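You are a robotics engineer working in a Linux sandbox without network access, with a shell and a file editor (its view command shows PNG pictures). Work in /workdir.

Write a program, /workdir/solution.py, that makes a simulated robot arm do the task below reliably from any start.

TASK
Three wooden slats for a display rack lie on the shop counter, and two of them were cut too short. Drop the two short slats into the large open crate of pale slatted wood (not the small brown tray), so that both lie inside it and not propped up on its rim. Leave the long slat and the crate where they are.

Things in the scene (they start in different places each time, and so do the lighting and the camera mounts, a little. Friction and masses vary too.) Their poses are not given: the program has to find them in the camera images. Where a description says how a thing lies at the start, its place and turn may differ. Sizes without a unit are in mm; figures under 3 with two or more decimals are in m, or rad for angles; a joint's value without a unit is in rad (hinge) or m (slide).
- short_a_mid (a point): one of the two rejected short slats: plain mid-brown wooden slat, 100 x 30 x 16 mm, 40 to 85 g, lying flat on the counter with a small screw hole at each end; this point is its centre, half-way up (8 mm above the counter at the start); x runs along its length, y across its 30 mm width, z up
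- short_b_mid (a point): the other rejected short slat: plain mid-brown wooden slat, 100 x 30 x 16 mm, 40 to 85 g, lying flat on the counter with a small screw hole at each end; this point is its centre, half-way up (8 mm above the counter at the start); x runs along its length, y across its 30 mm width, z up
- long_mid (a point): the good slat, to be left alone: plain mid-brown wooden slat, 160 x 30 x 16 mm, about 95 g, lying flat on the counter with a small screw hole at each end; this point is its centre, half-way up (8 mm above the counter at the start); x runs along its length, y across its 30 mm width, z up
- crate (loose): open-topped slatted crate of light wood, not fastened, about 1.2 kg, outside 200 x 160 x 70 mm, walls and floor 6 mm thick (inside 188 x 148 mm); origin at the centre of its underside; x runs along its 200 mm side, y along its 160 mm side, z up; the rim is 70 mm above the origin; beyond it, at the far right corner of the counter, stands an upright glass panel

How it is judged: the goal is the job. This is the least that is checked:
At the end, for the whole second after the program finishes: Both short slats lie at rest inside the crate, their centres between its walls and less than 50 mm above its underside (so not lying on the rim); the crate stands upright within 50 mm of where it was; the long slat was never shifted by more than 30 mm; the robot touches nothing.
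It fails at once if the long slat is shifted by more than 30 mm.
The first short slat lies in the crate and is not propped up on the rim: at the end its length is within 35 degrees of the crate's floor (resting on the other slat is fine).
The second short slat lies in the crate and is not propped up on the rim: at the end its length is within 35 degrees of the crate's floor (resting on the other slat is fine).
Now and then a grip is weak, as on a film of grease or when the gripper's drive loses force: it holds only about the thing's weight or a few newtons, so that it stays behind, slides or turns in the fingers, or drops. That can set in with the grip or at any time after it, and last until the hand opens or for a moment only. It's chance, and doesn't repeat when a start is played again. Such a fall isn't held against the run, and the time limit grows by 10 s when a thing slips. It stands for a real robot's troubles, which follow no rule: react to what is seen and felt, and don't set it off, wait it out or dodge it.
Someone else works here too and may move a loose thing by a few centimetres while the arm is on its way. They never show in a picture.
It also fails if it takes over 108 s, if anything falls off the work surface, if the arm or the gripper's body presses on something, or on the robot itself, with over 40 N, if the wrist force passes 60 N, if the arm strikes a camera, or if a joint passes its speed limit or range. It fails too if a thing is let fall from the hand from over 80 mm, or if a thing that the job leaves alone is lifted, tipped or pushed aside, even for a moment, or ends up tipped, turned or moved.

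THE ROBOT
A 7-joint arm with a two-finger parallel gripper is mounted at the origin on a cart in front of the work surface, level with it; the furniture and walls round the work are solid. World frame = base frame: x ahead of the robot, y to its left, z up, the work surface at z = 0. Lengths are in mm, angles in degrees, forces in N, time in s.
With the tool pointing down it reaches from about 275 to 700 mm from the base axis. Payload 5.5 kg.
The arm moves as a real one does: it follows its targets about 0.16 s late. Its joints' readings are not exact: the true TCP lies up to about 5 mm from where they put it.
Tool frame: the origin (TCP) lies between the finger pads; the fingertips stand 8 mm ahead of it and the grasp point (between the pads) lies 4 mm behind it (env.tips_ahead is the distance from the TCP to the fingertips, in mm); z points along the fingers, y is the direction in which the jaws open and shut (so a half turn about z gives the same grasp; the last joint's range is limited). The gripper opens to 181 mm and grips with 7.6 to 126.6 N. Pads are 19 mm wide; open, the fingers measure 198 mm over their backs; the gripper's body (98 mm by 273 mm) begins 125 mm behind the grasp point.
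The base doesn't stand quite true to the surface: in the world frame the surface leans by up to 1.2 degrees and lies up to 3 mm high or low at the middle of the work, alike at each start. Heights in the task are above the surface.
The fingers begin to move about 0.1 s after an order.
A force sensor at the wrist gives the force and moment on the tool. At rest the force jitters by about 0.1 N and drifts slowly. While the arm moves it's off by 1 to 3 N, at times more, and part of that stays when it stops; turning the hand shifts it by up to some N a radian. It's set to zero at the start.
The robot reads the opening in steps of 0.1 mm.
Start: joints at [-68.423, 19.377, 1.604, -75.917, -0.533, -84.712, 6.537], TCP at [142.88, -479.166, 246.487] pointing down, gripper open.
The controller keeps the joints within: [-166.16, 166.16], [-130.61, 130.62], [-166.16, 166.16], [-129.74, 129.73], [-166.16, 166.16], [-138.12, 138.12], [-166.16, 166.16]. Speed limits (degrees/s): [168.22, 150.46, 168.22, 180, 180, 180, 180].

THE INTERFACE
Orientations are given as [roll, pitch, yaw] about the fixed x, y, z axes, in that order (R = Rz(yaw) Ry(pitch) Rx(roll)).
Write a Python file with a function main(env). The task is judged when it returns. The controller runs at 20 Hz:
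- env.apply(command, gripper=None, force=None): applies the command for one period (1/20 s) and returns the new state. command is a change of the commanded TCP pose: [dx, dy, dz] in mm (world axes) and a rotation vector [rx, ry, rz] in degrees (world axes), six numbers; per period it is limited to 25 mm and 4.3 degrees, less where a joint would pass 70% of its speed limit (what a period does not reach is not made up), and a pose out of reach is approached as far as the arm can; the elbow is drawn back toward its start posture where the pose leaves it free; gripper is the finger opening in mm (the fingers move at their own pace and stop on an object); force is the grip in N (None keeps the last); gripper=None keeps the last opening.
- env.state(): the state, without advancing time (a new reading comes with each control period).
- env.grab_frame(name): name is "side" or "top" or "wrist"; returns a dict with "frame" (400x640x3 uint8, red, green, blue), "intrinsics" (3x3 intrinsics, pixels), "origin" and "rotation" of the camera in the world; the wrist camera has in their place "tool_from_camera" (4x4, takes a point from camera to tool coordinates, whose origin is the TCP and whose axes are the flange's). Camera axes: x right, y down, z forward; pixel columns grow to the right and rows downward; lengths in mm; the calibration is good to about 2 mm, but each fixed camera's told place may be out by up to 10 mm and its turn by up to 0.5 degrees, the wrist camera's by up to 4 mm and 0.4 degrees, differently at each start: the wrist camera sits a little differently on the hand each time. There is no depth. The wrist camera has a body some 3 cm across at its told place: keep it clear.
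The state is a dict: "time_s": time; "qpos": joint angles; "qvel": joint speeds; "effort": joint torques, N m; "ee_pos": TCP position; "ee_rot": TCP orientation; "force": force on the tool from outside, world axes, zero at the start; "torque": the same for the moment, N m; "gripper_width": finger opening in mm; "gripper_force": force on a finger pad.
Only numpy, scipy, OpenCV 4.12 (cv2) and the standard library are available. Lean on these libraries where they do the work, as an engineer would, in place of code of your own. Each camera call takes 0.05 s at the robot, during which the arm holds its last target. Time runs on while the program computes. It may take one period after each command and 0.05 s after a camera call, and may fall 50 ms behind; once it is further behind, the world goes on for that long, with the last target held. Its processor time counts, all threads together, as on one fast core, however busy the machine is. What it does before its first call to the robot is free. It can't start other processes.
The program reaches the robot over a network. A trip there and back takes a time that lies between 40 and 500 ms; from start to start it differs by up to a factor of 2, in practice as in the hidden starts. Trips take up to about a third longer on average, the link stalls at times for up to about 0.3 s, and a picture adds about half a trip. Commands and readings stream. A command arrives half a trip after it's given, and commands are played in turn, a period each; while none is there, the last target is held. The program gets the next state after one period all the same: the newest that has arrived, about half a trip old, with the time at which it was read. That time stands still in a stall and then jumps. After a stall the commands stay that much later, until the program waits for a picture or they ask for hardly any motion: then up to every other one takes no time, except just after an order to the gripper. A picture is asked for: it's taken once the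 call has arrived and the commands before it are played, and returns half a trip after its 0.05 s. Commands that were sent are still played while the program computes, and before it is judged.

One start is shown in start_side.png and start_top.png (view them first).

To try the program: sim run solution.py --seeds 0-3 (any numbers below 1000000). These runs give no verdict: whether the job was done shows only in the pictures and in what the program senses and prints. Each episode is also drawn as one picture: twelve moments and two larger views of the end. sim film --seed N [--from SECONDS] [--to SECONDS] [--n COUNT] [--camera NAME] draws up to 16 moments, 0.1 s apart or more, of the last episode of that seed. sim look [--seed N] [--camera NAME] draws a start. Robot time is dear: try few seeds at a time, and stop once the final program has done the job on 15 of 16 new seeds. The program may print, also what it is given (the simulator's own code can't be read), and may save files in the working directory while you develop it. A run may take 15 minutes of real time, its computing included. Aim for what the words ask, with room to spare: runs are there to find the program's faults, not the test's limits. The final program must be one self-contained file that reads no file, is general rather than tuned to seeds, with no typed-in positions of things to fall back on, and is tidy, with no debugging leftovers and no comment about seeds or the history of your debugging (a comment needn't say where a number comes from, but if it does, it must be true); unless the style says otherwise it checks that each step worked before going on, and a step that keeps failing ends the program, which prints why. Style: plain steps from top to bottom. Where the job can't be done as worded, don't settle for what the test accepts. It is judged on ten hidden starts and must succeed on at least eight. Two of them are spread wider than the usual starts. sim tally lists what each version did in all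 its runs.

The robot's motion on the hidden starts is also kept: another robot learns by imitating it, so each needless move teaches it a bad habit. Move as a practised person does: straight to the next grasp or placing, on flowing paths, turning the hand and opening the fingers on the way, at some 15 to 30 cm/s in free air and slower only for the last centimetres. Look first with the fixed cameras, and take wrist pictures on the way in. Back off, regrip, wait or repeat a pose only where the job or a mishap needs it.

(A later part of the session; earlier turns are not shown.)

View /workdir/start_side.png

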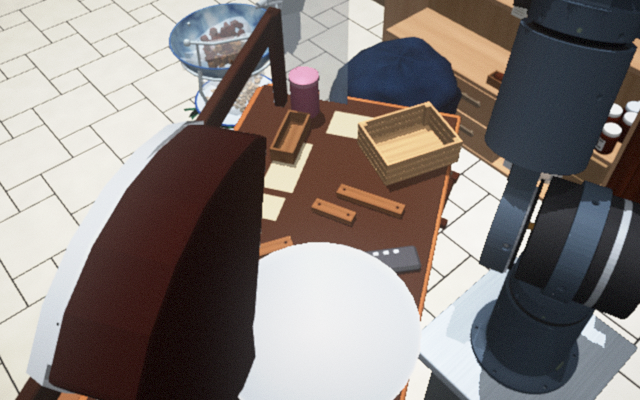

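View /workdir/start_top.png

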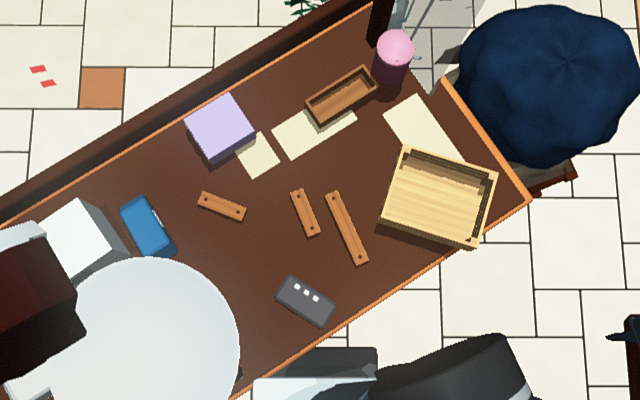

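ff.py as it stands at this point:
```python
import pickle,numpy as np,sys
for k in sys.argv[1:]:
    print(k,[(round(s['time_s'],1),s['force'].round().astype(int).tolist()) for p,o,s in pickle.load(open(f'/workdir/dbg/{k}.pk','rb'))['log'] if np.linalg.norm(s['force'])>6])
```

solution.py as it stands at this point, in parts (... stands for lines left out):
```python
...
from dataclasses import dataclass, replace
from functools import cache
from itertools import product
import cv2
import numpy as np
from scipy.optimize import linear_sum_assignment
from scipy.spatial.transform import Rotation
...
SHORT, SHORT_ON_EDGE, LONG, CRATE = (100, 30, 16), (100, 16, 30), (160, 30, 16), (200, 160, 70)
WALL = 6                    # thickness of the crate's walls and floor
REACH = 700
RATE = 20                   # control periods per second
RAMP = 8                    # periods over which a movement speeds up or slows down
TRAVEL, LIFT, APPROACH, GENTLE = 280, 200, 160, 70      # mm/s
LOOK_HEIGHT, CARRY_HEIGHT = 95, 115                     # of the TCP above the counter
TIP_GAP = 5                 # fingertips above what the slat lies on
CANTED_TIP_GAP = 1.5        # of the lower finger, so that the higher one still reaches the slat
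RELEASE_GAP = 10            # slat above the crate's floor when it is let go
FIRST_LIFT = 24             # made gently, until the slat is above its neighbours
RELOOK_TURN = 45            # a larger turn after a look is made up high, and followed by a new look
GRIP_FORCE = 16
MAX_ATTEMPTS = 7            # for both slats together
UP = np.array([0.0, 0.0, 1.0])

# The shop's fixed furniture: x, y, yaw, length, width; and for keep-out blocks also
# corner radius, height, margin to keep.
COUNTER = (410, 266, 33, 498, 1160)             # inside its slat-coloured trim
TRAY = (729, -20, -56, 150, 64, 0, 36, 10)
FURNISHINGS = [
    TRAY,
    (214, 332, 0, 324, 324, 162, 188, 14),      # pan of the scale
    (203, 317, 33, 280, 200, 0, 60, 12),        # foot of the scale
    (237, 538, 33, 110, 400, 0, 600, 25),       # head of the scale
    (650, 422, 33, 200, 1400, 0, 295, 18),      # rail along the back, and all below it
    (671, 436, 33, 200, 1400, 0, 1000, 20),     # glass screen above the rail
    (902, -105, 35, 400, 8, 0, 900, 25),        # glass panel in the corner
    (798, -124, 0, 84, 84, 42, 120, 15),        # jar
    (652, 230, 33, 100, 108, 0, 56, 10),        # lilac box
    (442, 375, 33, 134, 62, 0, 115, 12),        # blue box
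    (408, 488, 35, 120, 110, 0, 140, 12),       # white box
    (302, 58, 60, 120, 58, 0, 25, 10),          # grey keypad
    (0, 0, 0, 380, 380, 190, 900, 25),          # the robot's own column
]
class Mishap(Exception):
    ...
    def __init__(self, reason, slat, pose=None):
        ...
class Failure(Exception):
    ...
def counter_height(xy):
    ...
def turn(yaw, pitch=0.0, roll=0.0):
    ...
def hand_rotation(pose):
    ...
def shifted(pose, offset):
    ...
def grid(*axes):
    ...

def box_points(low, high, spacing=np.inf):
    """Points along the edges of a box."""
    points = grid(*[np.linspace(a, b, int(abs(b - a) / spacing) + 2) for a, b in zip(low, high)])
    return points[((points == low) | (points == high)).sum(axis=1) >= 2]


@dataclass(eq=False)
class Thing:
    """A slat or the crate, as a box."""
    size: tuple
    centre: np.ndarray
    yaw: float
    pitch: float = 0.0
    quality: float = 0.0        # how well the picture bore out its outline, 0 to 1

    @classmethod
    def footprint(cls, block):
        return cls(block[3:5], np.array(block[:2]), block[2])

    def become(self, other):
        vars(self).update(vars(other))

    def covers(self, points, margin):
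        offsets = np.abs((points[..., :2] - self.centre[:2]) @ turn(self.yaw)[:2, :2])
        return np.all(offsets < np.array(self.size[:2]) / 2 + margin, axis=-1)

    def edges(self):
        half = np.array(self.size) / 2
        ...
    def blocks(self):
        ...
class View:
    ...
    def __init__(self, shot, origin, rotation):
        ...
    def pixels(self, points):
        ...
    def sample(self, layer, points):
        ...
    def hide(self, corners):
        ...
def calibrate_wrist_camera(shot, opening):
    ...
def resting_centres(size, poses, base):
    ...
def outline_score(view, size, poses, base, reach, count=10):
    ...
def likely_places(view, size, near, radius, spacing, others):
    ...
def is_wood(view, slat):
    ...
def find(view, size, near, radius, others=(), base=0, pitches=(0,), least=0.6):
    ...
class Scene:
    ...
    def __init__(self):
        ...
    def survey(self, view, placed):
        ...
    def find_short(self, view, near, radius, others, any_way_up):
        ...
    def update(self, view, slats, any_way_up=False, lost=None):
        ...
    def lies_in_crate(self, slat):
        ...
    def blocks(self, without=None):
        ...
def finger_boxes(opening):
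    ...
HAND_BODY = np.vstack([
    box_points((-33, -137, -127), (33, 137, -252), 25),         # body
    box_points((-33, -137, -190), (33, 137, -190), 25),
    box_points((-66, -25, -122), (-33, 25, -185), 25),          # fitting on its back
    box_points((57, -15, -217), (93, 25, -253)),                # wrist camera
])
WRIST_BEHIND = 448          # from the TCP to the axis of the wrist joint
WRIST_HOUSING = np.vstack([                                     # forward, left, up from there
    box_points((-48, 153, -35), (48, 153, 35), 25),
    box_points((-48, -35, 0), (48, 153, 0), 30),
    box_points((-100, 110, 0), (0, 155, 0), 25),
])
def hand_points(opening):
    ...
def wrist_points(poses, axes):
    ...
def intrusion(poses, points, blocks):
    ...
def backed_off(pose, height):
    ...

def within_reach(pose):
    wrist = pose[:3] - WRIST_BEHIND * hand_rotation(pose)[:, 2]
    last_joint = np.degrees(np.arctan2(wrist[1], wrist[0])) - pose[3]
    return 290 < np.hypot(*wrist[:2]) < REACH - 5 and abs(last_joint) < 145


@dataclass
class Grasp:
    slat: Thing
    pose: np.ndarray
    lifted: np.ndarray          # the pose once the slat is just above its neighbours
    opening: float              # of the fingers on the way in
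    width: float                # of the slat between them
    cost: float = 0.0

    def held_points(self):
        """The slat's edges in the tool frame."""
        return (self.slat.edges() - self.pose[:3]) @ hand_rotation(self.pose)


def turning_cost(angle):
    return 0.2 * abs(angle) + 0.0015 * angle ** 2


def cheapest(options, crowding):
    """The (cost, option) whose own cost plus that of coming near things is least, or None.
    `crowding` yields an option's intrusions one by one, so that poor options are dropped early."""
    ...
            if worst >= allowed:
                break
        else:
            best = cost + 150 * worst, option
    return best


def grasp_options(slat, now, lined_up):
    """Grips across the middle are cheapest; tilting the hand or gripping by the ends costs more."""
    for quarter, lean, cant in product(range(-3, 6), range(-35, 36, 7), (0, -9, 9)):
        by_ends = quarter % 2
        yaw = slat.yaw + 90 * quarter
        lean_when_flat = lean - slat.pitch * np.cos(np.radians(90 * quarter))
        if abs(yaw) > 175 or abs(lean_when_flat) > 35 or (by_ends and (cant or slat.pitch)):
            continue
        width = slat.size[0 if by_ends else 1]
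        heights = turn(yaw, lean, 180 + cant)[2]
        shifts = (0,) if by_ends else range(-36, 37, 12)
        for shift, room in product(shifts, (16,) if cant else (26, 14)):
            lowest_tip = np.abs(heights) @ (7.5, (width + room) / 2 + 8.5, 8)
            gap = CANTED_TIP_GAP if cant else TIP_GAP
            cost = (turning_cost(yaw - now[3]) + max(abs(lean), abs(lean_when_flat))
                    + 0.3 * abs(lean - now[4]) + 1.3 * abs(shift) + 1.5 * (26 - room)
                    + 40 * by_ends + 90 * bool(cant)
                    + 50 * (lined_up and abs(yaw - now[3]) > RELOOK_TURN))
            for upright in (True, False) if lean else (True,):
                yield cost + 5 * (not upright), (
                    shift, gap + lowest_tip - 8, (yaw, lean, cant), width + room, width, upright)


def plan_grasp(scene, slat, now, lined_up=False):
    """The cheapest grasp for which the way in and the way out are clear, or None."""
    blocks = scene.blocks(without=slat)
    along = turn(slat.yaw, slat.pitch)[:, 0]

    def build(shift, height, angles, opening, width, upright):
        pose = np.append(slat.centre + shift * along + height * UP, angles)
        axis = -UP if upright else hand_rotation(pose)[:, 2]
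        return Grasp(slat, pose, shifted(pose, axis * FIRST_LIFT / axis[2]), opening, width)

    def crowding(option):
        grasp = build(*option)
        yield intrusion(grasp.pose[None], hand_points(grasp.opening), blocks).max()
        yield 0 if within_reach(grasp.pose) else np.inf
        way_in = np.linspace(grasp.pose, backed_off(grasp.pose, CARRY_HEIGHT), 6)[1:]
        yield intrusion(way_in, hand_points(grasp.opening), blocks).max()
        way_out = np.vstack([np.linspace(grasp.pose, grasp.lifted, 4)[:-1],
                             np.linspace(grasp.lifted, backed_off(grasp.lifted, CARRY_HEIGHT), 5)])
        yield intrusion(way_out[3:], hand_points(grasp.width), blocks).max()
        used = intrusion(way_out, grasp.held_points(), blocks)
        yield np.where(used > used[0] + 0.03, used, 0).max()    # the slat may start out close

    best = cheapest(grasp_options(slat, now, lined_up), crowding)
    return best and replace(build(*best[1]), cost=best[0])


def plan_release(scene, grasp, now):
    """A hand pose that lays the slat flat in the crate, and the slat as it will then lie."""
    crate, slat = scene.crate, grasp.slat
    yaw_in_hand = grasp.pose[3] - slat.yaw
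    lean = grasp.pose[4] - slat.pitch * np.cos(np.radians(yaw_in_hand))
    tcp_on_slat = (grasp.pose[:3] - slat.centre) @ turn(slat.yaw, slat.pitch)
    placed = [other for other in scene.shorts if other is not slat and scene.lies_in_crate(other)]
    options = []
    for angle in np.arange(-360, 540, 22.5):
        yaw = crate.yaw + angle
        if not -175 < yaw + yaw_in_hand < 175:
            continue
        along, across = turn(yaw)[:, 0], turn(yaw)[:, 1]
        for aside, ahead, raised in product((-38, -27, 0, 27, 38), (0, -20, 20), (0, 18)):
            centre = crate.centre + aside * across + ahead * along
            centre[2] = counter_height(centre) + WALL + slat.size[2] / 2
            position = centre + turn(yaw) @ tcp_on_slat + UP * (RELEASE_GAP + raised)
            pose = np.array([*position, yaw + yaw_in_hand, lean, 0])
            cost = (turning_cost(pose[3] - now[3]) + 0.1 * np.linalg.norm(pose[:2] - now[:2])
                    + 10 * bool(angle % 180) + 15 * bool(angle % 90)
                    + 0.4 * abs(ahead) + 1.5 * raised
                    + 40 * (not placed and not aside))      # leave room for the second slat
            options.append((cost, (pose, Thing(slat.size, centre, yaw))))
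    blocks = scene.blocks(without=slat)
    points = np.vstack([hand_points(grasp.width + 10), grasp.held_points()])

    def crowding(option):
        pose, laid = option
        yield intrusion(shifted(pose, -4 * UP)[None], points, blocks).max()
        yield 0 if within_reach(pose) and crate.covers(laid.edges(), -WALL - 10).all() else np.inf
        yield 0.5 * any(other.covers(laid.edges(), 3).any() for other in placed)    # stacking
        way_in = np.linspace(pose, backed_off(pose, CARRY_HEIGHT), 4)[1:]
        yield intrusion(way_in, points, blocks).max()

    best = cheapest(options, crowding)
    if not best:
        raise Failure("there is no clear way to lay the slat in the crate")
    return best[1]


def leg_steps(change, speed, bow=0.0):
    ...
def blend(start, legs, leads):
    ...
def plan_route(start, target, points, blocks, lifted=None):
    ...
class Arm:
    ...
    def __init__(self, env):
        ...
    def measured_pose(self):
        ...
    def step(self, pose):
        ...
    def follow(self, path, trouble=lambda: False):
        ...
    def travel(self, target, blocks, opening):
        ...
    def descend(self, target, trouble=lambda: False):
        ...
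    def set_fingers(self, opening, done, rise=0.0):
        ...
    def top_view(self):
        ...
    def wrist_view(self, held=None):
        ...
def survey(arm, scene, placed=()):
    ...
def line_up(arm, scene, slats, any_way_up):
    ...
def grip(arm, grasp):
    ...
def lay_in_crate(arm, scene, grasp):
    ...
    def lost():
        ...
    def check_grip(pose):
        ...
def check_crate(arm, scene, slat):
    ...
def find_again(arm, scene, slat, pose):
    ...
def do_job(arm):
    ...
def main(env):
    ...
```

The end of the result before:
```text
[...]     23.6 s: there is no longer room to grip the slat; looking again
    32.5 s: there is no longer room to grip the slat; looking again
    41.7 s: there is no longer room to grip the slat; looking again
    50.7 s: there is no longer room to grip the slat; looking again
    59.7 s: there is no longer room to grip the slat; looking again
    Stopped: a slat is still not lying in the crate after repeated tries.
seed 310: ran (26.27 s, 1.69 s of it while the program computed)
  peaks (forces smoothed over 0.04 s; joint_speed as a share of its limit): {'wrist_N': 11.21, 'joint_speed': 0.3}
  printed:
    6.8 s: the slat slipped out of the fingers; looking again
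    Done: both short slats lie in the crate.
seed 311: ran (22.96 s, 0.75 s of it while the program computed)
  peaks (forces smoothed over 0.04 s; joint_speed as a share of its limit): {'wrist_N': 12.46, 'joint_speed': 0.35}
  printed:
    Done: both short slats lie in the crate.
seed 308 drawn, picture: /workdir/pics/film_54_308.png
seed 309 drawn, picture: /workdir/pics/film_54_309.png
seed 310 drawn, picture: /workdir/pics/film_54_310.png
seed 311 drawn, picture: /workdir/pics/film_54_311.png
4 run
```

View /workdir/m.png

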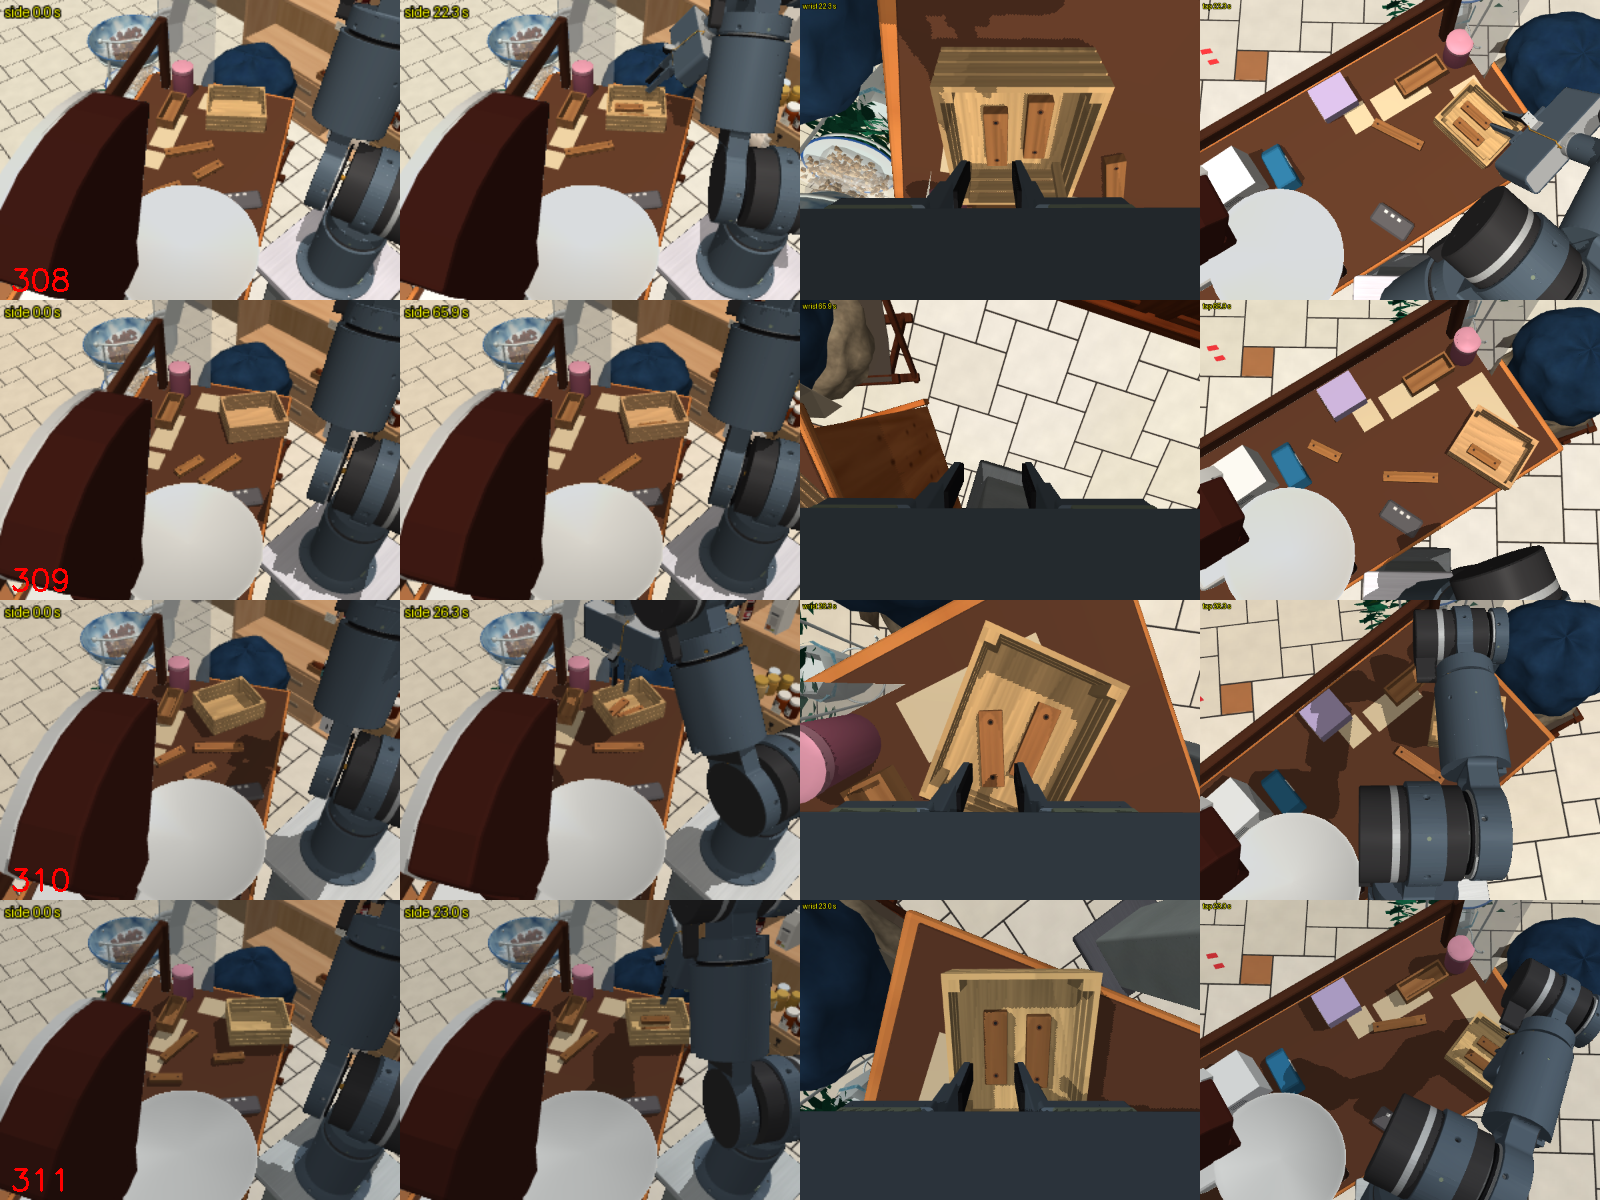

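```bash
cd /workdir && cat tp.py; cat tv2.py; ls; ls looks | head -80 | tr '\n' ' '; sim look --seed 309 --camera top
```

View /workdir/pics/film_54_309.png

```text
from solution import *
import pickle,time,sys
np.set_printoptions(precision=0,suppress=True,linewidth=200)
res=pickle.load(open('scenes.pk','rb'));rng=np.random.default_rng(0)
for fn,r in res.items():
    sc=Scene();T=[Thing(s,c.copy(),y) for s,c,y in r];sc.crate,sc.long,sc.shorts=T[0],T[1],T[2:]
    now=np.array([143,-479,246,-73.4,0,0]);todo=list(sc.shorts);line=fn[6:9]
    while todo:
        t0=time.process_time()
        gs=[g for s in todo if(g:=plan_grasp(sc,s,now))]
        if not gs: line+=' NOGRASP';break
        g=min(gs,key=lambda g:g.cost);t1=time.process_time()
        look=backed_off(g.pose,95)
        #[(backed_off(now,115),LIFT)] if now[2]<90 else [])+[(look,TRAVEL)]
        p=plan_route(now,look,hand_points(g.opening),sc.blocks());i1=intrusion(p,hand_points(g.opening),sc.blocks()[:13]).max();t2=time.process_time()
        pose,laid=plan_release(sc,g,g.pose);t3=time.process_time()
        pts=np.vstack([hand_points(g.width),g.held_points()])
        p=plan_route(g.pose,backed_off(pose,115),pts,sc.blocks(g.slat),g.lifted);i2=intrusion(p,pts,sc.blocks(g.slat)).max()
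        line+=f' | {g.pose} o{g.opening} sh{np.linalg.norm((g.pose[:3]-g.slat.centre)[:2]):.0f} c{g.cost:.0f} -> {((laid.centre-sc.crate.centre)@turn(sc.crate.yaw))[:2]} {pose[2:4]} i{i1:.1f} {i2:.1f} t{t1-t0:.2f} {t2-t1:.2f} {t3-t2:.2f}'
        vars(g.slat).update(vars(laid));todo.remove(g.slat);now=pose
    if 'NOG' in line or g.cost>70:print(line)
from solution import *
import pickle,glob
np.set_printoptions(precision=2,suppress=True,linewidth=200)
ref=pickle.load(open('data/c0.pk','rb'))['top'];Q=[]
for fn in sorted(glob.glob('looks/*.png')):
    im=cv2.imread(fn)[:,:,::-1].copy();v=View(dict(ref,frame=im),ref['origin'],turn(*ref['rotation'][::-1]));sc=Scene();ok=sc.survey(v,[])
    if not ok:print(fn,'FAIL');continue
    T=[sc.crate,sc.long,*sc.shorts];tray=Thing(TRAY[3:5],np.array(TRAY[:2]),TRAY[2]);m=np.array([500,0,0.])
    x=[find(v,z,m,450,[*T[1:]],least=.3) for z in(SHORT,SHORT_ON_EDGE)]
    q=np.array([t.quality if t else 0 for t in T+x]);Q.append(q)
    if q[:4].min()<.88 or q[4:].max()>.65:print(fn,q,[t.centre for t in x if t])
print(np.min(Q,0),np.max(Q,0))
cal.py
cal_tail.py
cap.py
cmp.py
data
dbg
dbg.py
dev.py
ends.py
ff.py
fl.py
ft.py
gt.py
hooks.py
inj.py
inj_run.py
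keep
looks
m.png
m2.png
old.py
ortho.py
p1.py
pan.py
pics
probe.py
r.txt
redo.py
scenes.pk
show.py
solution.py
start_side.png
start_top.png
sv.pk
sv.py
tp.py
tri.py
tri2.py
tv.py
tv2.py
tw.py
100.png 101.png 102.png 103.png 104.png 105.png 106.png 107.png 108.png 109.png 110.png 111.png 112.png 113.png 114.png 115.png 116.png 117.png 118.png 119.png 120.png 121.png 122.png 123.png 124.png 125.png 126.png 127.png 128.png 129.png 130.png 131.png 132.png 133.png 134.png 135.png 136.png 137.png 138.png 139.png 140.png 141.png 142.png 143.png 144.png 145.png 146.png 147.png 148.png 149.png 150.png 151.png 152.png 153.png 154.png 155.png 156.png 157.png 158.png 159.png picture: /workdir/pics/look_70.png
```

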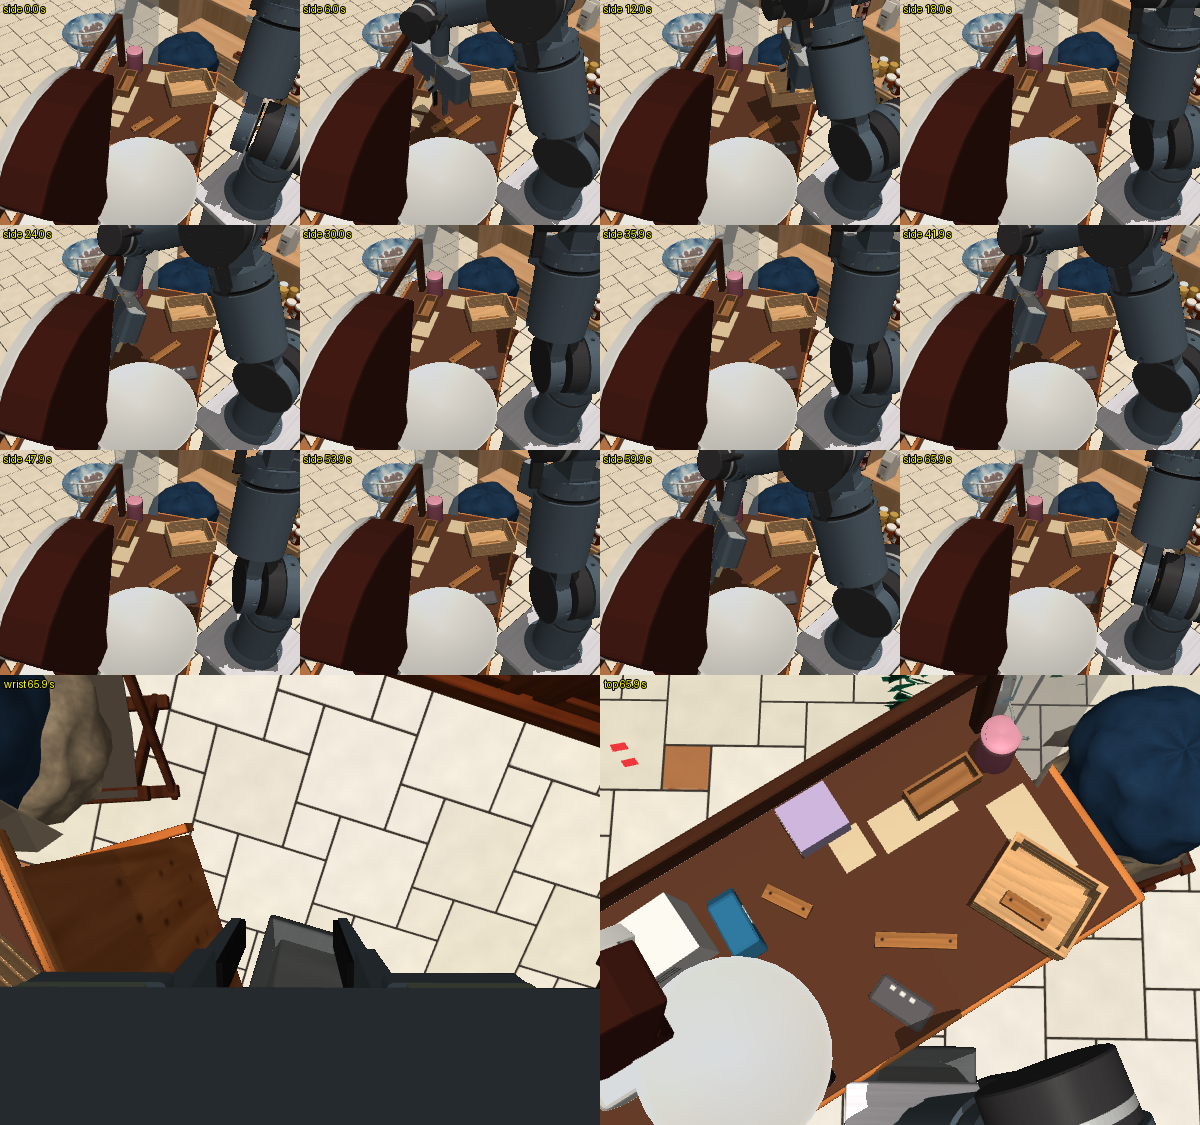

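```bash
cd /workdir && cat > pk.py <<'E'
from solution import *
import pickle
np.set_printoptions(precision=2,suppress=True,linewidth=200)
res=pickle.load(open('scenes.pk','rb'))
P=np.array([[*c[:2],y] for r in res.values() for s,c,y in r[2:]])
print(P[np.argsort(-P[:,1])][:22].round())
print(P.min(0),P.max(0))
ref=pickle.load(open('data/c0.pk','rb'))['top']
im=cv2.imread('pics/look_70.png')[:,:,::-1].copy();print(im.shape)
v=View(dict(ref,frame=im),ref['origin'],turn(*ref['rotation'][::-1]));sc=Scene();print(sc.survey(v,[]),sc.shorts,sc.long)
slat=max(sc.shorts,key=lambda s:s.centre[1])
now=np.array([500,200,90,-110,20,0.])
blocks=sc.blocks(slat);along=turn(slat.yaw)[:,0];R=[]
for cost,(shift,h,ang,op,w,up) in grasp_options(slat,now,False):
    if not up: continue
    pose=np.append(slat.centre+shift*along+h*UP,ang)
    way=np.linspace(pose,backed_off(pose,115),6)
    u=intrusion(way,hand_points(op),blocks).max(0)
    R.append((u.max(),shift,ang,op,within_reach(pose),u[:13]))
for r in sorted(R,key=lambda r:r[0])[:14]:print(round(r[0],2),r[1],np.round(r[2]),r[3:5],r[5])
E
python3 pk.py
```

```text
[[ 528.  301.  -98.]
 [ 510.  296. -117.]
 [ 501.  281. -140.]
 [ 514.  277.  -99.]
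 [ 438.  256. -114.]
 [ 420.  249. -107.]
 [ 500.  237.  -82.]
 [ 372.  228. -119.]
 [ 391.  227.  -90.]
 [ 488.  226. -100.]
 [ 470.  224.  -88.]
 [ 488.  217. -117.]
 [ 433.  216.  -86.]
 [ 490.  216. -112.]
 [ 403.  214. -125.]
 [ 390.  213. -116.]
 [ 371.  212. -105.]
 [ 482.  210. -105.]
 [ 477.  206. -132.]
 [ 478.  204.  -75.]
 [ 460.  200.  -90.]
 [ 419.  199.  -99.]]
[ 370.9   -47.2  -156.67] [638.8  301.1  -56.32]
(400, 640, 3)
True [Thing(size=(100, 30, 16), centre=array([481.  ,  74.  ,   5.02]), yaw=np.float64(-95.17), pitch=np.float64(0.0), quality=np.float64(0.9836358193917708)), Thing(size=(100, 30, 16), centre=array([485.1 , 264.  ,   1.85]), yaw=np.float64(-116.66499999999999), pitch=np.float64(0.0), quality=np.float64(0.9825595459071073))] Thing(size=(160, 30, 16), centre=array([405.1 ,  18.  ,   6.86]), yaw=np.float64(-92.5), pitch=np.float64(0.0), quality=np.float64(0.9835622737624428))
1.07 -24 [-117.    7.   -9.] (46, np.True_) [0.   1.07 0.   0.   0.56 0.   0.   0.   0.   0.   0.   0.   0.  ]
1.07 -24 [63. -7.  9.] (46, np.True_) [0.   1.07 0.   0.   0.56 0.   0.   0.   0.   0.   0.   0.   0.  ]
1.1 36 [-117.   35.   -9.] (46, np.True_) [0.  1.1 0.  0.  0.  0.  0.  0.  0.  0.  0.  0.  0. ]
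1.1 36 [ 63. -35.   9.] (46, np.True_) [0.  1.1 0.  0.  0.  0.  0.  0.  0.  0.  0.  0.  0. ]
1.13 -36 [-117.    7.   -9.] (46, np.True_) [0.   0.86 0.   0.   1.13 0.   0.   0.   0.   0.   0.   0.   0.  ]
1.13 -36 [63. -7.  9.] (46, np.True_) [0.   0.86 0.   0.   1.13 0.   0.   0.   0.   0.   0.   0.   0.  ]
1.14 -36 [-117.   14.   -9.] (46, np.True_) [0.   1.14 0.   0.   0.5  0.   0.   0.   0.   0.   0.   0.   0.  ]
1.14 -36 [ 63. -14.   9.] (46, np.True_) [0.   1.14 0.   0.   0.5  0.   0.   0.   0.   0.   0.   0.   0.  ]
1.16 0 [-117.    0.   -9.] (46, np.True_) [0.   1.16 0.   0.   0.85 0.   0.   0.   0.   0.   0.   0.   0.  ]
1.16 0 [63.  0.  9.] (46, np.True_) [0.   1.16 0.   0.   0.85 0.   0.   0.   0.   0.   0.   0.   0.  ]
1.22 -12 [-117.    7.   -9.] (46, np.True_) [0.   1.22 0.   0.   0.   0.   0.   0.   0.   0.   0.   0.   0.  ]
1.22 -12 [63. -7.  9.] (46, np.True_) [0.   1.22 0.   0.   0.   0.   0.   0.   0.   0.   0.   0.   0.  ]
1.24 24 [-117.   35.   -9.] (46, np.True_) [0.   1.24 0.   0.   0.   0.   0.   0.   0.   0.   0.   0.   0.  ]
1.24 24 [ 63. -35.   9.] (46, np.True_) [0.   1.24 0.   0.   0.   0.   0.   0.   0.   0.   0.   0.   0.  ]
```

```bash
cd /workdir && cp solution.py keep/v_before_skew.py && python3 - <<'E'
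s=open('solution.py').read()
a=s.index('@dataclass\nclass Grasp:');b=s.index('def turning_cost')
s=s[:a]+'''@dataclass
class Grasp:
    slat: Thing
    held: Thing                 # the slat once the closing fingers have turned it square to them
    pose: np.ndarray
    lifted: np.ndarray          # the pose once the slat is just above its neighbours
    opening: float              # of the fingers on the way in
    width: float                # of the slat between them
    cost: float = 0.0

    def held_points(self):
        """The held slat's edges in the tool frame."""
        return (self.held.edges() - self.pose[:3]) @ hand_rotation(self.pose)


'''+s[b:]
a=s.index('def grasp_options');b=s.index('def plan_release')
s=s[:a]+'''def grasp_options(slat, now, lined_up):
    """Grips across the middle are cheapest; leaning, skewing or gripping by the ends costs more."""
    for quarter, lean, skew, cant in product(range(-3, 6), range(-35, 36, 7), SKEWS, CANTS):
        by_ends = quarter % 2
        yaw = slat.yaw + 90 * quarter + skew
        lean_when_flat = lean - slat.pitch * np.cos(np.radians(90 * quarter))
        if abs(yaw) > 175 or abs(lean_when_flat) > 35 or (by_ends and (cant or skew or slat.pitch)):
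            continue
        if skew and (cant or slat.pitch):
            continue
        width = slat.size[0 if by_ends else 1]
        heights = turn(yaw, lean, 180 + cant)[2]
        shifts = (0,) if by_ends else range(-36, 37, 12)
        for shift, room in product(shifts, (16,) if cant else (26, 14)):
            lowest_tip = np.abs(heights) @ (7.5, (width + room) / 2 + 8.5, 8)
            gap = CANTED_TIP_GAP if cant else TIP_GAP
            cost = (turning_cost(yaw - now[3]) + max(abs(lean), abs(lean_when_flat))
                    + 0.3 * abs(lean - now[4]) + 1.3 * abs(shift) + 1.5 * (26 - room)
                    + 40 * by_ends + 90 * bool(cant) + 40 * bool(skew) + 1.5 * abs(skew)
                    + 50 * (lined_up and abs(yaw - now[3]) > RELOOK_TURN))
            opening = width + room + round(0.65 * abs(skew))
            for upright in (True, False) if lean else (True,):
                yield cost + 5 * (not upright), (
                    shift, skew, gap + lowest_tip - 8, (yaw, lean, cant), opening, width, upright)


def plan_grasp(scene, slat, now, lined_up=False):
    """The cheapest grasp for which the way in and the way out are clear, or None."""
    blocks = scene.blocks(without=slat)
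    along = turn(slat.yaw, slat.pitch)[:, 0]

    def build(shift, skew, height, angles, opening, width, upright):
        spot = slat.centre + shift * along
        held = replace(slat, centre=spot - shift * turn(skew) @ along, yaw=slat.yaw + skew)
        pose = np.append(spot + height * UP, angles)
        axis = -UP if upright else hand_rotation(pose)[:, 2]
        return Grasp(slat, held, pose, shifted(pose, axis * FIRST_LIFT / axis[2]), opening, width)

    def crowding(option):
        grasp = build(*option)
        yield intrusion(grasp.pose[None], hand_points(grasp.opening), blocks).max()
        yield 0 if within_reach(grasp.pose) else np.inf
        way_in = np.linspace(grasp.pose, backed_off(grasp.pose, CARRY_HEIGHT), 6)[1:]
        yield intrusion(way_in, hand_points(grasp.opening), blocks).max()
        way_out = np.vstack([np.linspace(grasp.pose, grasp.lifted, 4)[:-1],
                             np.linspace(grasp.lifted, backed_off(grasp.lifted, CARRY_HEIGHT), 5)])
        yield intrusion(way_out[3:], hand_points(grasp.width), blocks).max()
        as_it_lies = intrusion(grasp.pose[None], replace(grasp, held=slat).held_points(), blocks)
        used = intrusion(way_out, grasp.held_points(), blocks)
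        yield np.where(used > as_it_lies + 0.03, used, 0).max()     # the slat may start out close

    best = cheapest(grasp_options(slat, now, lined_up), crowding)
    return best and replace(build(*best[1]), cost=best[0])


'''+s[b:]
s=s.replace('GRIP_FORCE = 16\n','GRIP_FORCE = 16\nSKEWS, CANTS = (0,), (0, -9, 9)\n')
open('sk.py','w').write(s)
E
cat > fm.py <<'E'
import sk as S,numpy as np,sys,time
from multiprocessing import Pool
def one(a):
    x,y,yaw,sk,ca=a;S.SKEWS,S.CANTS=sk,ca
    sc=S.Scene();c=np.array([x,y,0.]);c[2]=S.counter_height(c)+8
    sl=S.Thing(S.SHORT,c,yaw);sc.shorts=[sl];sc.crate=S.Thing(S.CRATE,np.array([520,-200,36.]),-110);sc.long=S.Thing(S.LONG,np.array([450,0,7.]),-90)
    t=time.process_time();g=S.plan_grasp(sc,sl,np.array([500,-200,20,-110,0,0.]));t=time.process_time()-t
    if not g:return '.',t
    k=abs(g.held.yaw-yaw)
    return ('c' if g.pose[5] else 'S' if k>13 else 's' if k>1 else 'e' if g.width>50 else 'o'),t
if __name__=='__main__':
  with Pool() as p:
    for name,sk,ca in(('cant',(0,),(0,-9,9)),('skew',(0,-12,12,-24,24),(0,))):
        print(name,' x 380..600 step 20; yaws -160..-60');T=[]
        for y in range(330,190,-20):
            line=f'{y} '
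            for yaw in range(-160,-50,20):
                r=p.map(one,[(x,y,yaw,sk,ca) for x in range(380,601,20)]);line+=''.join(a for a,_ in r)+'  ';T+=[t for _,t in r]
            print(line,flush=True)
        print(np.mean(T),max(T))
E
nproc; time OMP_NUM_THREADS=1 python3 fm.py
```

```text
4
cant  x 380..600 step 20; yaws -160..-60
330 ......cccccc  ......cccocc  ........coo.  ......co....  ...c..c.....  .o..........  
310 ....cccccccc  .....cccooo.  .......cco..  .....ccooc..  ..ccooc.....  .oocc.......  
290 ..ceecccccc.  ..e.cccoooo.  .......coo..  .....cooo...  .coooocc....  oooocc..e...  
270 .cceecoooooo  ..eeccooooo.  ..ee..cooo..  ....ccooo...  oooooooce...  oooooceee...  
250 ccoeeooooooo  .eeeeooooooo  .eeee.coooo.  ..eeeooooo..  oooooooeee..  oooooceeee..  
230 coeeoooooooo  eeeeeooooooo  eeeeeecooooc  eeeeeoooooo.  oooooooeeeee  ooooooeeeee.  
210 eeeeeooooooo  eeeeeeoooooo  eeeeeeoooooo  eeooooooooc.  ooooooooeeee  ooooooeeeee.  
0.17897378346230156 0.3624599599999998
skew  x 380..600 step 20; yaws -160..-60
330 .........S..  .........oo.  ........soo.  .......o....  ...s..sS....  .o..........  
310 ......SSSss.  ........ooo.  .......Sso..  .......oo...  ..ssoosS....  .oooSS......  
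290 ...eeSsSoss.  ..e..SSoooo.  ......SSoo..  .....ssoo...  ..oooosSS...  ooooSS..e...  
270 ..Seeooooooo  ..eeSSooooo.  ..ee.SSsoo..  ...SSsooo...  oooooosSe...  oooosSeee...  
250 ..oeeooooooo  .eeeSoooosoo  .eeeeSSoooo.  .sSeSooooo..  oooooooSee..  oooooSeeee..  
230 .oeeoooooooo  eeeeeSoooooo  eeeeeSSoooo.  eeeeeoooooo.  oooooooeeeee  ooooooeeeee.  
210 eeeeeooooooo  eeeeeeoooooo  eeeeeeoooooo  eeoooooooos.  ooooooooeeee  ooooooeeeee.  
0.40929251456547605 1.216561310000003

real	1m30.566s
user	4m56.270s
sys	0m1.448s
```

```bash
cd /workdir && python3 - <<'E'
s=open('sk.py').read()
s=s.replace("(16,) if cant else (26, 14)","(16,) if cant else (20,) if skew else (26, 14)")
s=s.replace("opening = width + room + round(0.65 * abs(skew))","opening = round((width + 30 * np.sin(np.radians(abs(skew)))) / np.cos(np.radians(skew))) + room")
open('sk.py','w').write(s)
s=open('fm.py').read()
s=s.replace("(('cant',(0,),(0,-9,9)),('skew',(0,-12,12,-24,24),(0,)))","(('skew',(0,-15,15,-30,30,-45,45),(0,)),)").replace("'S' if k>13","'X' if k>31 else 'S' if k>16")
open('fm.py','w').write(s)
E
time OMP_NUM_THREADS=1 python3 fm.py
```

```text
skew  x 380..600 step 20; yaws -160..-60
330 .........S..  .........oo.  ........soo.  ...SS..o....  ..ss..s.....  .o...SX.....  
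310 ......S.Xss.  ........ooo.  .......sso..  ......Xoo...  ..ssoosSS...  .ooosSXX....  
290 ...eesssoss.  ..e.SSSoooo.  ....XXSsoo..  ..X..ssoo...  ..oooosSS...  oooosSXXe...  
270 ..Xeeooooooo  ..eeXSooooo.  ..eeXXSsoo..  ..SSSsooo...  oooooooSe...  oooosSSee...  
250 .Xoeeooooooo  .eeeeoooosoo  .eeeXSSoooo.  ..Sesooooo..  oooooooSee..  oooooseeee..  
230 .oeeoooooooo  eeeeesoooooo  eeeeeesoooo.  eeeeeoooooo.  oooooooeeeee  ooooooeeeee.  
210 eeeeeooooooo  eeeeeeoooooo  eeeeeeoooooo  eeoooooooo..  ooooooooeeee  ooooooeeeee.  
0.3390390670496032 1.1167013589999968

real	0m52.884s
user	2m50.152s
sys	0m1.517s
```

```bash
cd /workdir && cat > pk2.py <<'E'
import sk as S
from sk import *
np.set_printoptions(precision=2,suppress=True,linewidth=200)
blocks=np.array(FURNISHINGS)
for x,y,yw in((500,305,-120),(480,300,-120),(520,325,-117),(510,315,-100),(500,305,-140)):
    c=np.array([x,y,0.]);c[2]=counter_height(c)+8;along=turn(yw)[:,0];R=[]
    for skew,lean,cant,shift in product(range(-45,46,15),range(-35,36,7),(0,-9,9),range(-36,37,18)):
        pose=np.append(c+shift*along+6*UP,(yw+skew,lean,cant))
        way=np.linspace(pose,backed_off(pose,115),4)
        u=intrusion(way,hand_points(60),blocks).max(0)
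        R.append((u.max(),skew,lean,cant,shift,within_reach(pose),u))
    print(x,y,yw)
    for r in sorted([r for r in R if r[3]==0],key=lambda r:r[0])[:3]+sorted(R,key=lambda r:r[0])[:3]:print('  ',round(r[0],2),r[1:6],r[6])
E
python3 pk2.py
```

```text
500 305 -120
   0.26 (-45, -7, 0, 36, np.False_) [0.   0.   0.   0.19 0.26 0.   0.   0.   0.   0.14 0.   0.   0.  ]
   0.62 (30, 35, 0, 36, np.True_) [0.   0.62 0.   0.   0.   0.   0.   0.   0.   0.   0.   0.   0.  ]
   0.69 (-30, -7, 0, 36, np.False_) [0.   0.   0.   0.69 0.   0.   0.   0.   0.   0.14 0.   0.   0.  ]
   0.0 (-45, -7, -9, 36, np.False_) [0. 0. 0. 0. 0. 0. 0. 0. 0. 0. 0. 0. 0.]
   0.0 (-45, 0, -9, 0, np.False_) [0. 0. 0. 0. 0. 0. 0. 0. 0. 0. 0. 0. 0.]
   0.0 (-45, 0, -9, 18, np.False_) [0. 0. 0. 0. 0. 0. 0. 0. 0. 0. 0. 0. 0.]
480 300 -120
   0.0 (45, 28, 0, 36, np.True_) [0. 0. 0. 0. 0. 0. 0. 0. 0. 0. 0. 0. 0.]
   0.0 (45, 35, 0, 36, np.True_) [0. 0. 0. 0. 0. 0. 0. 0. 0. 0. 0. 0. 0.]
   0.48 (-45, -7, 0, 36, np.False_) [0.   0.   0.   0.48 0.   0.   0.   0.   0.   0.12 0.   0.   0.  ]
   0.0 (-45, -7, -9, 18, np.False_) [0. 0. 0. 0. 0. 0. 0. 0. 0. 0. 0. 0. 0.]
   0.0 (-45, -7, -9, 36, np.False_) [0. 0. 0. 0. 0. 0. 0. 0. 0. 0. 0. 0. 0.]
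   0.0 (-45, 0, -9, 36, np.False_) [0. 0. 0. 0. 0. 0. 0. 0. 0. 0. 0. 0. 0.]
520 325 -117
   1.01 (-45, 0, 0, 36, np.False_) [0.   0.   0.   1.01 0.   0.   0.   0.   0.   0.   0.   0.   0.  ]
   1.01 (-30, 0, 0, 36, np.False_) [0.   0.   0.   1.01 0.   0.   0.   0.   0.   0.   0.   0.   0.  ]
   1.01 (-15, 0, 0, 36, np.False_) [0.   0.56 0.   1.01 0.   0.   0.   0.   0.   0.   0.   0.   0.  ]
   0.0 (-45, 0, -9, 36, np.False_) [0. 0. 0. 0. 0. 0. 0. 0. 0. 0. 0. 0. 0.]
   0.0 (-45, 7, -9, 18, np.False_) [0. 0. 0. 0. 0. 0. 0. 0. 0. 0. 0. 0. 0.]
   0.0 (-45, 7, -9, 36, np.False_) [0. 0. 0. 0. 0. 0. 0. 0. 0. 0. 0. 0. 0.]
510 315 -100
   0.64 (-45, 7, 0, 36, np.False_) [0.   0.59 0.   0.64 0.   0.   0.   0.   0.   0.17 0.   0.   0.  ]
   0.65 (-45, 0, 0, 36, np.False_) [0.   0.   0.   0.65 0.   0.   0.   0.   0.   0.   0.   0.   0.  ]
   0.83 (0, 35, 0, 36, np.True_) [0.   0.83 0.   0.   0.   0.   0.   0.   0.   0.   0.   0.   0.  ]
   0.0 (-45, 0, -9, 18, np.False_) [0. 0. 0. 0. 0. 0. 0. 0. 0. 0. 0. 0. 0.]
   0.0 (-45, 0, -9, 36, np.False_) [0. 0. 0. 0. 0. 0. 0. 0. 0. 0. 0. 0. 0.]
   0.0 (-45, 7, -9, 18, np.False_) [0. 0. 0. 0. 0. 0. 0. 0. 0. 0. 0. 0. 0.]
500 305 -140
   0.56 (-30, -7, 0, 36, np.False_) [0.   0.   0.   0.46 0.56 0.   0.   0.   0.   0.14 0.   0.   0.  ]
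   0.95 (-15, -7, 0, 36, np.False_) [0.   0.   0.   0.95 0.   0.   0.   0.   0.   0.14 0.   0.   0.  ]
   0.95 (-15, -7, 0, 18, np.False_) [0.   0.   0.   0.95 0.76 0.05 0.   0.   0.   0.14 0.06 0.   0.  ]
   0.0 (-45, 0, -9, 36, np.False_) [0. 0. 0. 0. 0. 0. 0. 0. 0. 0. 0. 0. 0.]
   0.0 (-30, -7, -9, 36, np.False_) [0. 0. 0. 0. 0. 0. 0. 0. 0. 0. 0. 0. 0.]
   0.0 (-30, 0, -9, 18, np.False_) [0. 0. 0. 0. 0. 0. 0. 0. 0. 0. 0. 0. 0.]
```

```bash
cd /workdir && python3 - <<'E'
s=open('sk.py').read()
s=s.replace("if skew and (cant or slat.pitch):","if skew and slat.pitch:")
open('sk.py','w').write(s)
s=open('fm.py').read()
s=s.replace("(0,-15,15,-30,30,-45,45),(0,))","(0,-15,15,-30,30,-45,45),(0,-9,9))").replace("'c' if g.pose[5]","'B' if g.pose[5] and k>1 else 'c' if g.pose[5]").replace("range(330,190,-20)","range(330,230,-20)")
open('fm.py','w').write(s)
E
time OMP_NUM_THREADS=1 python3 fm.py
```

```text
skew  x 380..600 step 20; yaws -160..-60
330 ......cccccc  ......cccocc  ......BBcoo.  ...SS.co....  ..ssBBs.....  .o...SX.....  
310 ....cccccccc  .....cccooo.  .....BBcso..  ..B..ccooc..  ..ssoosSS...  .ooccSXX....  
290 ..ceecccccs.  ..eBcBcoooo.  ...BXXScoo..  ..XBBssooB..  .coooosSS...  oooocSXXe...  
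270 .cceecoooooo  ..eeXSooooo.  ..eeXXSsoo..  ..SSSsooo...  oooooooSe...  oooosSSee...  
250 ccoeeooooooo  .eeeeoooosoo  .eeeXScoooo.  .BSesooooo..  oooooooSee..  oooooseeee..  
0.8866659526583333 1.9879824100000008

real	1m39.487s
user	5m18.169s
sys	0m1.805s
```

```bash
cd /workdir && python3 - <<'E'
s=open('sk.py').read()
s=s.replace('SKEWS, CANTS = (0,), (0, -9, 9)\n','')
a=s.index('def grasp_options');b=s.index('def plan_grasp')
s=s[:a]+'''def grasp_options(slat, now, lined_up):
    """Grips square across the middle are cheapest.  In tight places the hand may lean, grip by
    the ends, come in skew so that the closing fingers turn the slat, or be canted."""
    styles = [(0, 0), (0, -9), (0, 9)] + [(skew, 0) for skew in (-45, -30, -15, 15, 30, 45)]
    for quarter, lean, (skew, cant) in product(range(-3, 6), range(-35, 36, 7), styles):
        by_ends = quarter % 2
        yaw = slat.yaw + 90 * quarter + skew
        lean_when_flat = lean - slat.pitch * np.cos(np.radians(90 * quarter))
        if (abs(yaw) > 175 or abs(lean_when_flat) > 35 or (skew and slat.pitch)
                or (by_ends and (skew or cant or slat.pitch))):
            continue
        width = slat.size[0 if by_ends else 1]
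        span = round(width / np.cos(np.radians(skew)) + 30 * np.tan(np.radians(abs(skew))))
        heights = turn(yaw, lean, 180 + cant)[2]
        shifts = (0,) if by_ends else range(-36, 37, 12)
        for shift, room in product(shifts, (16,) if cant else (20,) if skew else (26, 14)):
            lowest_tip = np.abs(heights) @ (7.5, (span + room) / 2 + 8.5, 8)
            gap = CANTED_TIP_GAP if cant else TIP_GAP
            cost = (turning_cost(yaw - now[3]) + max(abs(lean), abs(lean_when_flat))
                    + 0.3 * abs(lean - now[4]) + 1.3 * abs(shift) + 1.5 * (26 - room)
                    + 40 * by_ends + 90 * bool(cant) + 50 * bool(skew) + 1.5 * abs(skew)
                    + 50 * (lined_up and abs(yaw - now[3]) > RELOOK_TURN))
            for upright in (True, False) if lean else (True,):
                yield cost + 5 * (not upright), (shift, skew, gap + lowest_tip - 8,
                                                 (yaw, lean, cant), span + room, width, upright)


'''+s[b:]
s=s.replace("crate, slat = scene.crate, grasp.slat\n","crate, slat = scene.crate, grasp.held\n")
s=s.replace("placed = [other for other in scene.shorts if other is not slat and scene.lies_in_crate(other)]","placed = [s for s in scene.shorts if s is not grasp.slat and scene.lies_in_crate(s)]")
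s=s.replace('''    blocks = scene.blocks(without=slat)
    points = np.vstack([hand_points(grasp.width + 10)''','''    blocks = scene.blocks(without=grasp.slat)
    points = np.vstack([hand_points(grasp.width + 10)''')
open('solution.py','w').write(s)
E
cat >> hooks.py <<'E'
_gr=grip
def grip(arm,g):
    print('  grasp',g.pose,'skew',round(g.held.yaw-g.slat.yaw),'open',g.opening,'cost',round(g.cost));_gr(arm,g)
E
rm dbg/*; cat solution.py hooks.py > dev.py; sim run dev.py --seeds 309; python3 ff.py 0
```

```text
seed 309: ran (26.62 s, 1.68 s of it while the program computed)
  peaks (forces smoothed over 0.04 s; joint_speed as a share of its limit): {'wrist_N': 10.49, 'joint_speed': 0.41}
  printed:
    top (200, 160, 70) [ 524.3 -210.8   36.2] y-121 p0 q0.98 | (160, 30, 16) [438.6  21.5   6.4] y-90 p0 q0.98 | (100, 30, 16) [514.1  81.5   4.5] y-93 p0 q0.98 | (100, 30, 16) [511.2 275.6   1.3] y-114 p0 q0.98
    t5.2 look cmd [514.1  81.5  91.5 -93.3   0.    0. ] err [ 0.6 -2.5  1.6 -0.  -0.2  0.2] w55.9 f0.0
        (100, 30, 16) [497.2  82.5   4.7] y-94 p0 q0.97 | (160, 30, 16) [420.9  23.5   6.6] y-92 p0 q0.98
      grasp [497.2  82.5   9.7 -94.5   0.    0. ] skew 0 open 56 cost 0
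    t9.8 look cmd [ 501.2 -196.8  116.2 -121.2    0.     0. ] err [0.3 1.3 1.2 0.1 0.1 0. ] w29.8 f15.9
        (200, 160, 70) [ 503.6 -203.1   36.3] y-122 p0 q0.86
    t14.9 look cmd [ 510.9  242.5   88.3 -114.4   21.    -9. ] err [-0.4  1.7  0.9  0.1  0.  -0.1] w46.0 f0.0
        (100, 30, 16) [494.7 283.7   1.4] y-115 p0 q0.97
      grasp [484.4 262.    9.  -85.4  28.    0. ] skew 30 open 72 cost 172
    t21.2 look cmd [ 489.7 -275.5  116.7 -122.4   28.     0. ] err [ 0.6  0.8  1.7  0.1 -0.   0.1] w29.7 f16.0
        (100, 30, 16) [ 481.7 -183.6   15.2] y-122 p0 q0.88 | (200, 160, 70) [ 504.7 -204.6   36.3] y-123 p0 q0.90
    t24.8 look cmd [ 490.3 -276.9  116.8 -122.8   28.     0. ] err [-0.1  0.5 -0.3 -0.  -0.  -0.1] w40.0 f0.0
        (100, 30, 16) [ 472.2 -204.1   32.3] y-120 p-20 q0.93 | (100, 30, 16) [ 524.4 -223.3   15.4] y-123 p0 q0.78 | (200, 160, 70) [ 504.7 -203.2   36.3] y-122 p0 q0.91
    Done: both short slats lie in the crate.
    dump 0
seed 309 drawn, picture: /workdir/pics/film_55_309.png
1 run
0 [(7.2, [3, 1, 10]), (7.2, [3, 1, 10]), (17.4, [0, 0, 6]), (17.5, [1, 1, 6]), (17.5, [2, 1, 7]), (17.6, [4, 1, 5])]
```

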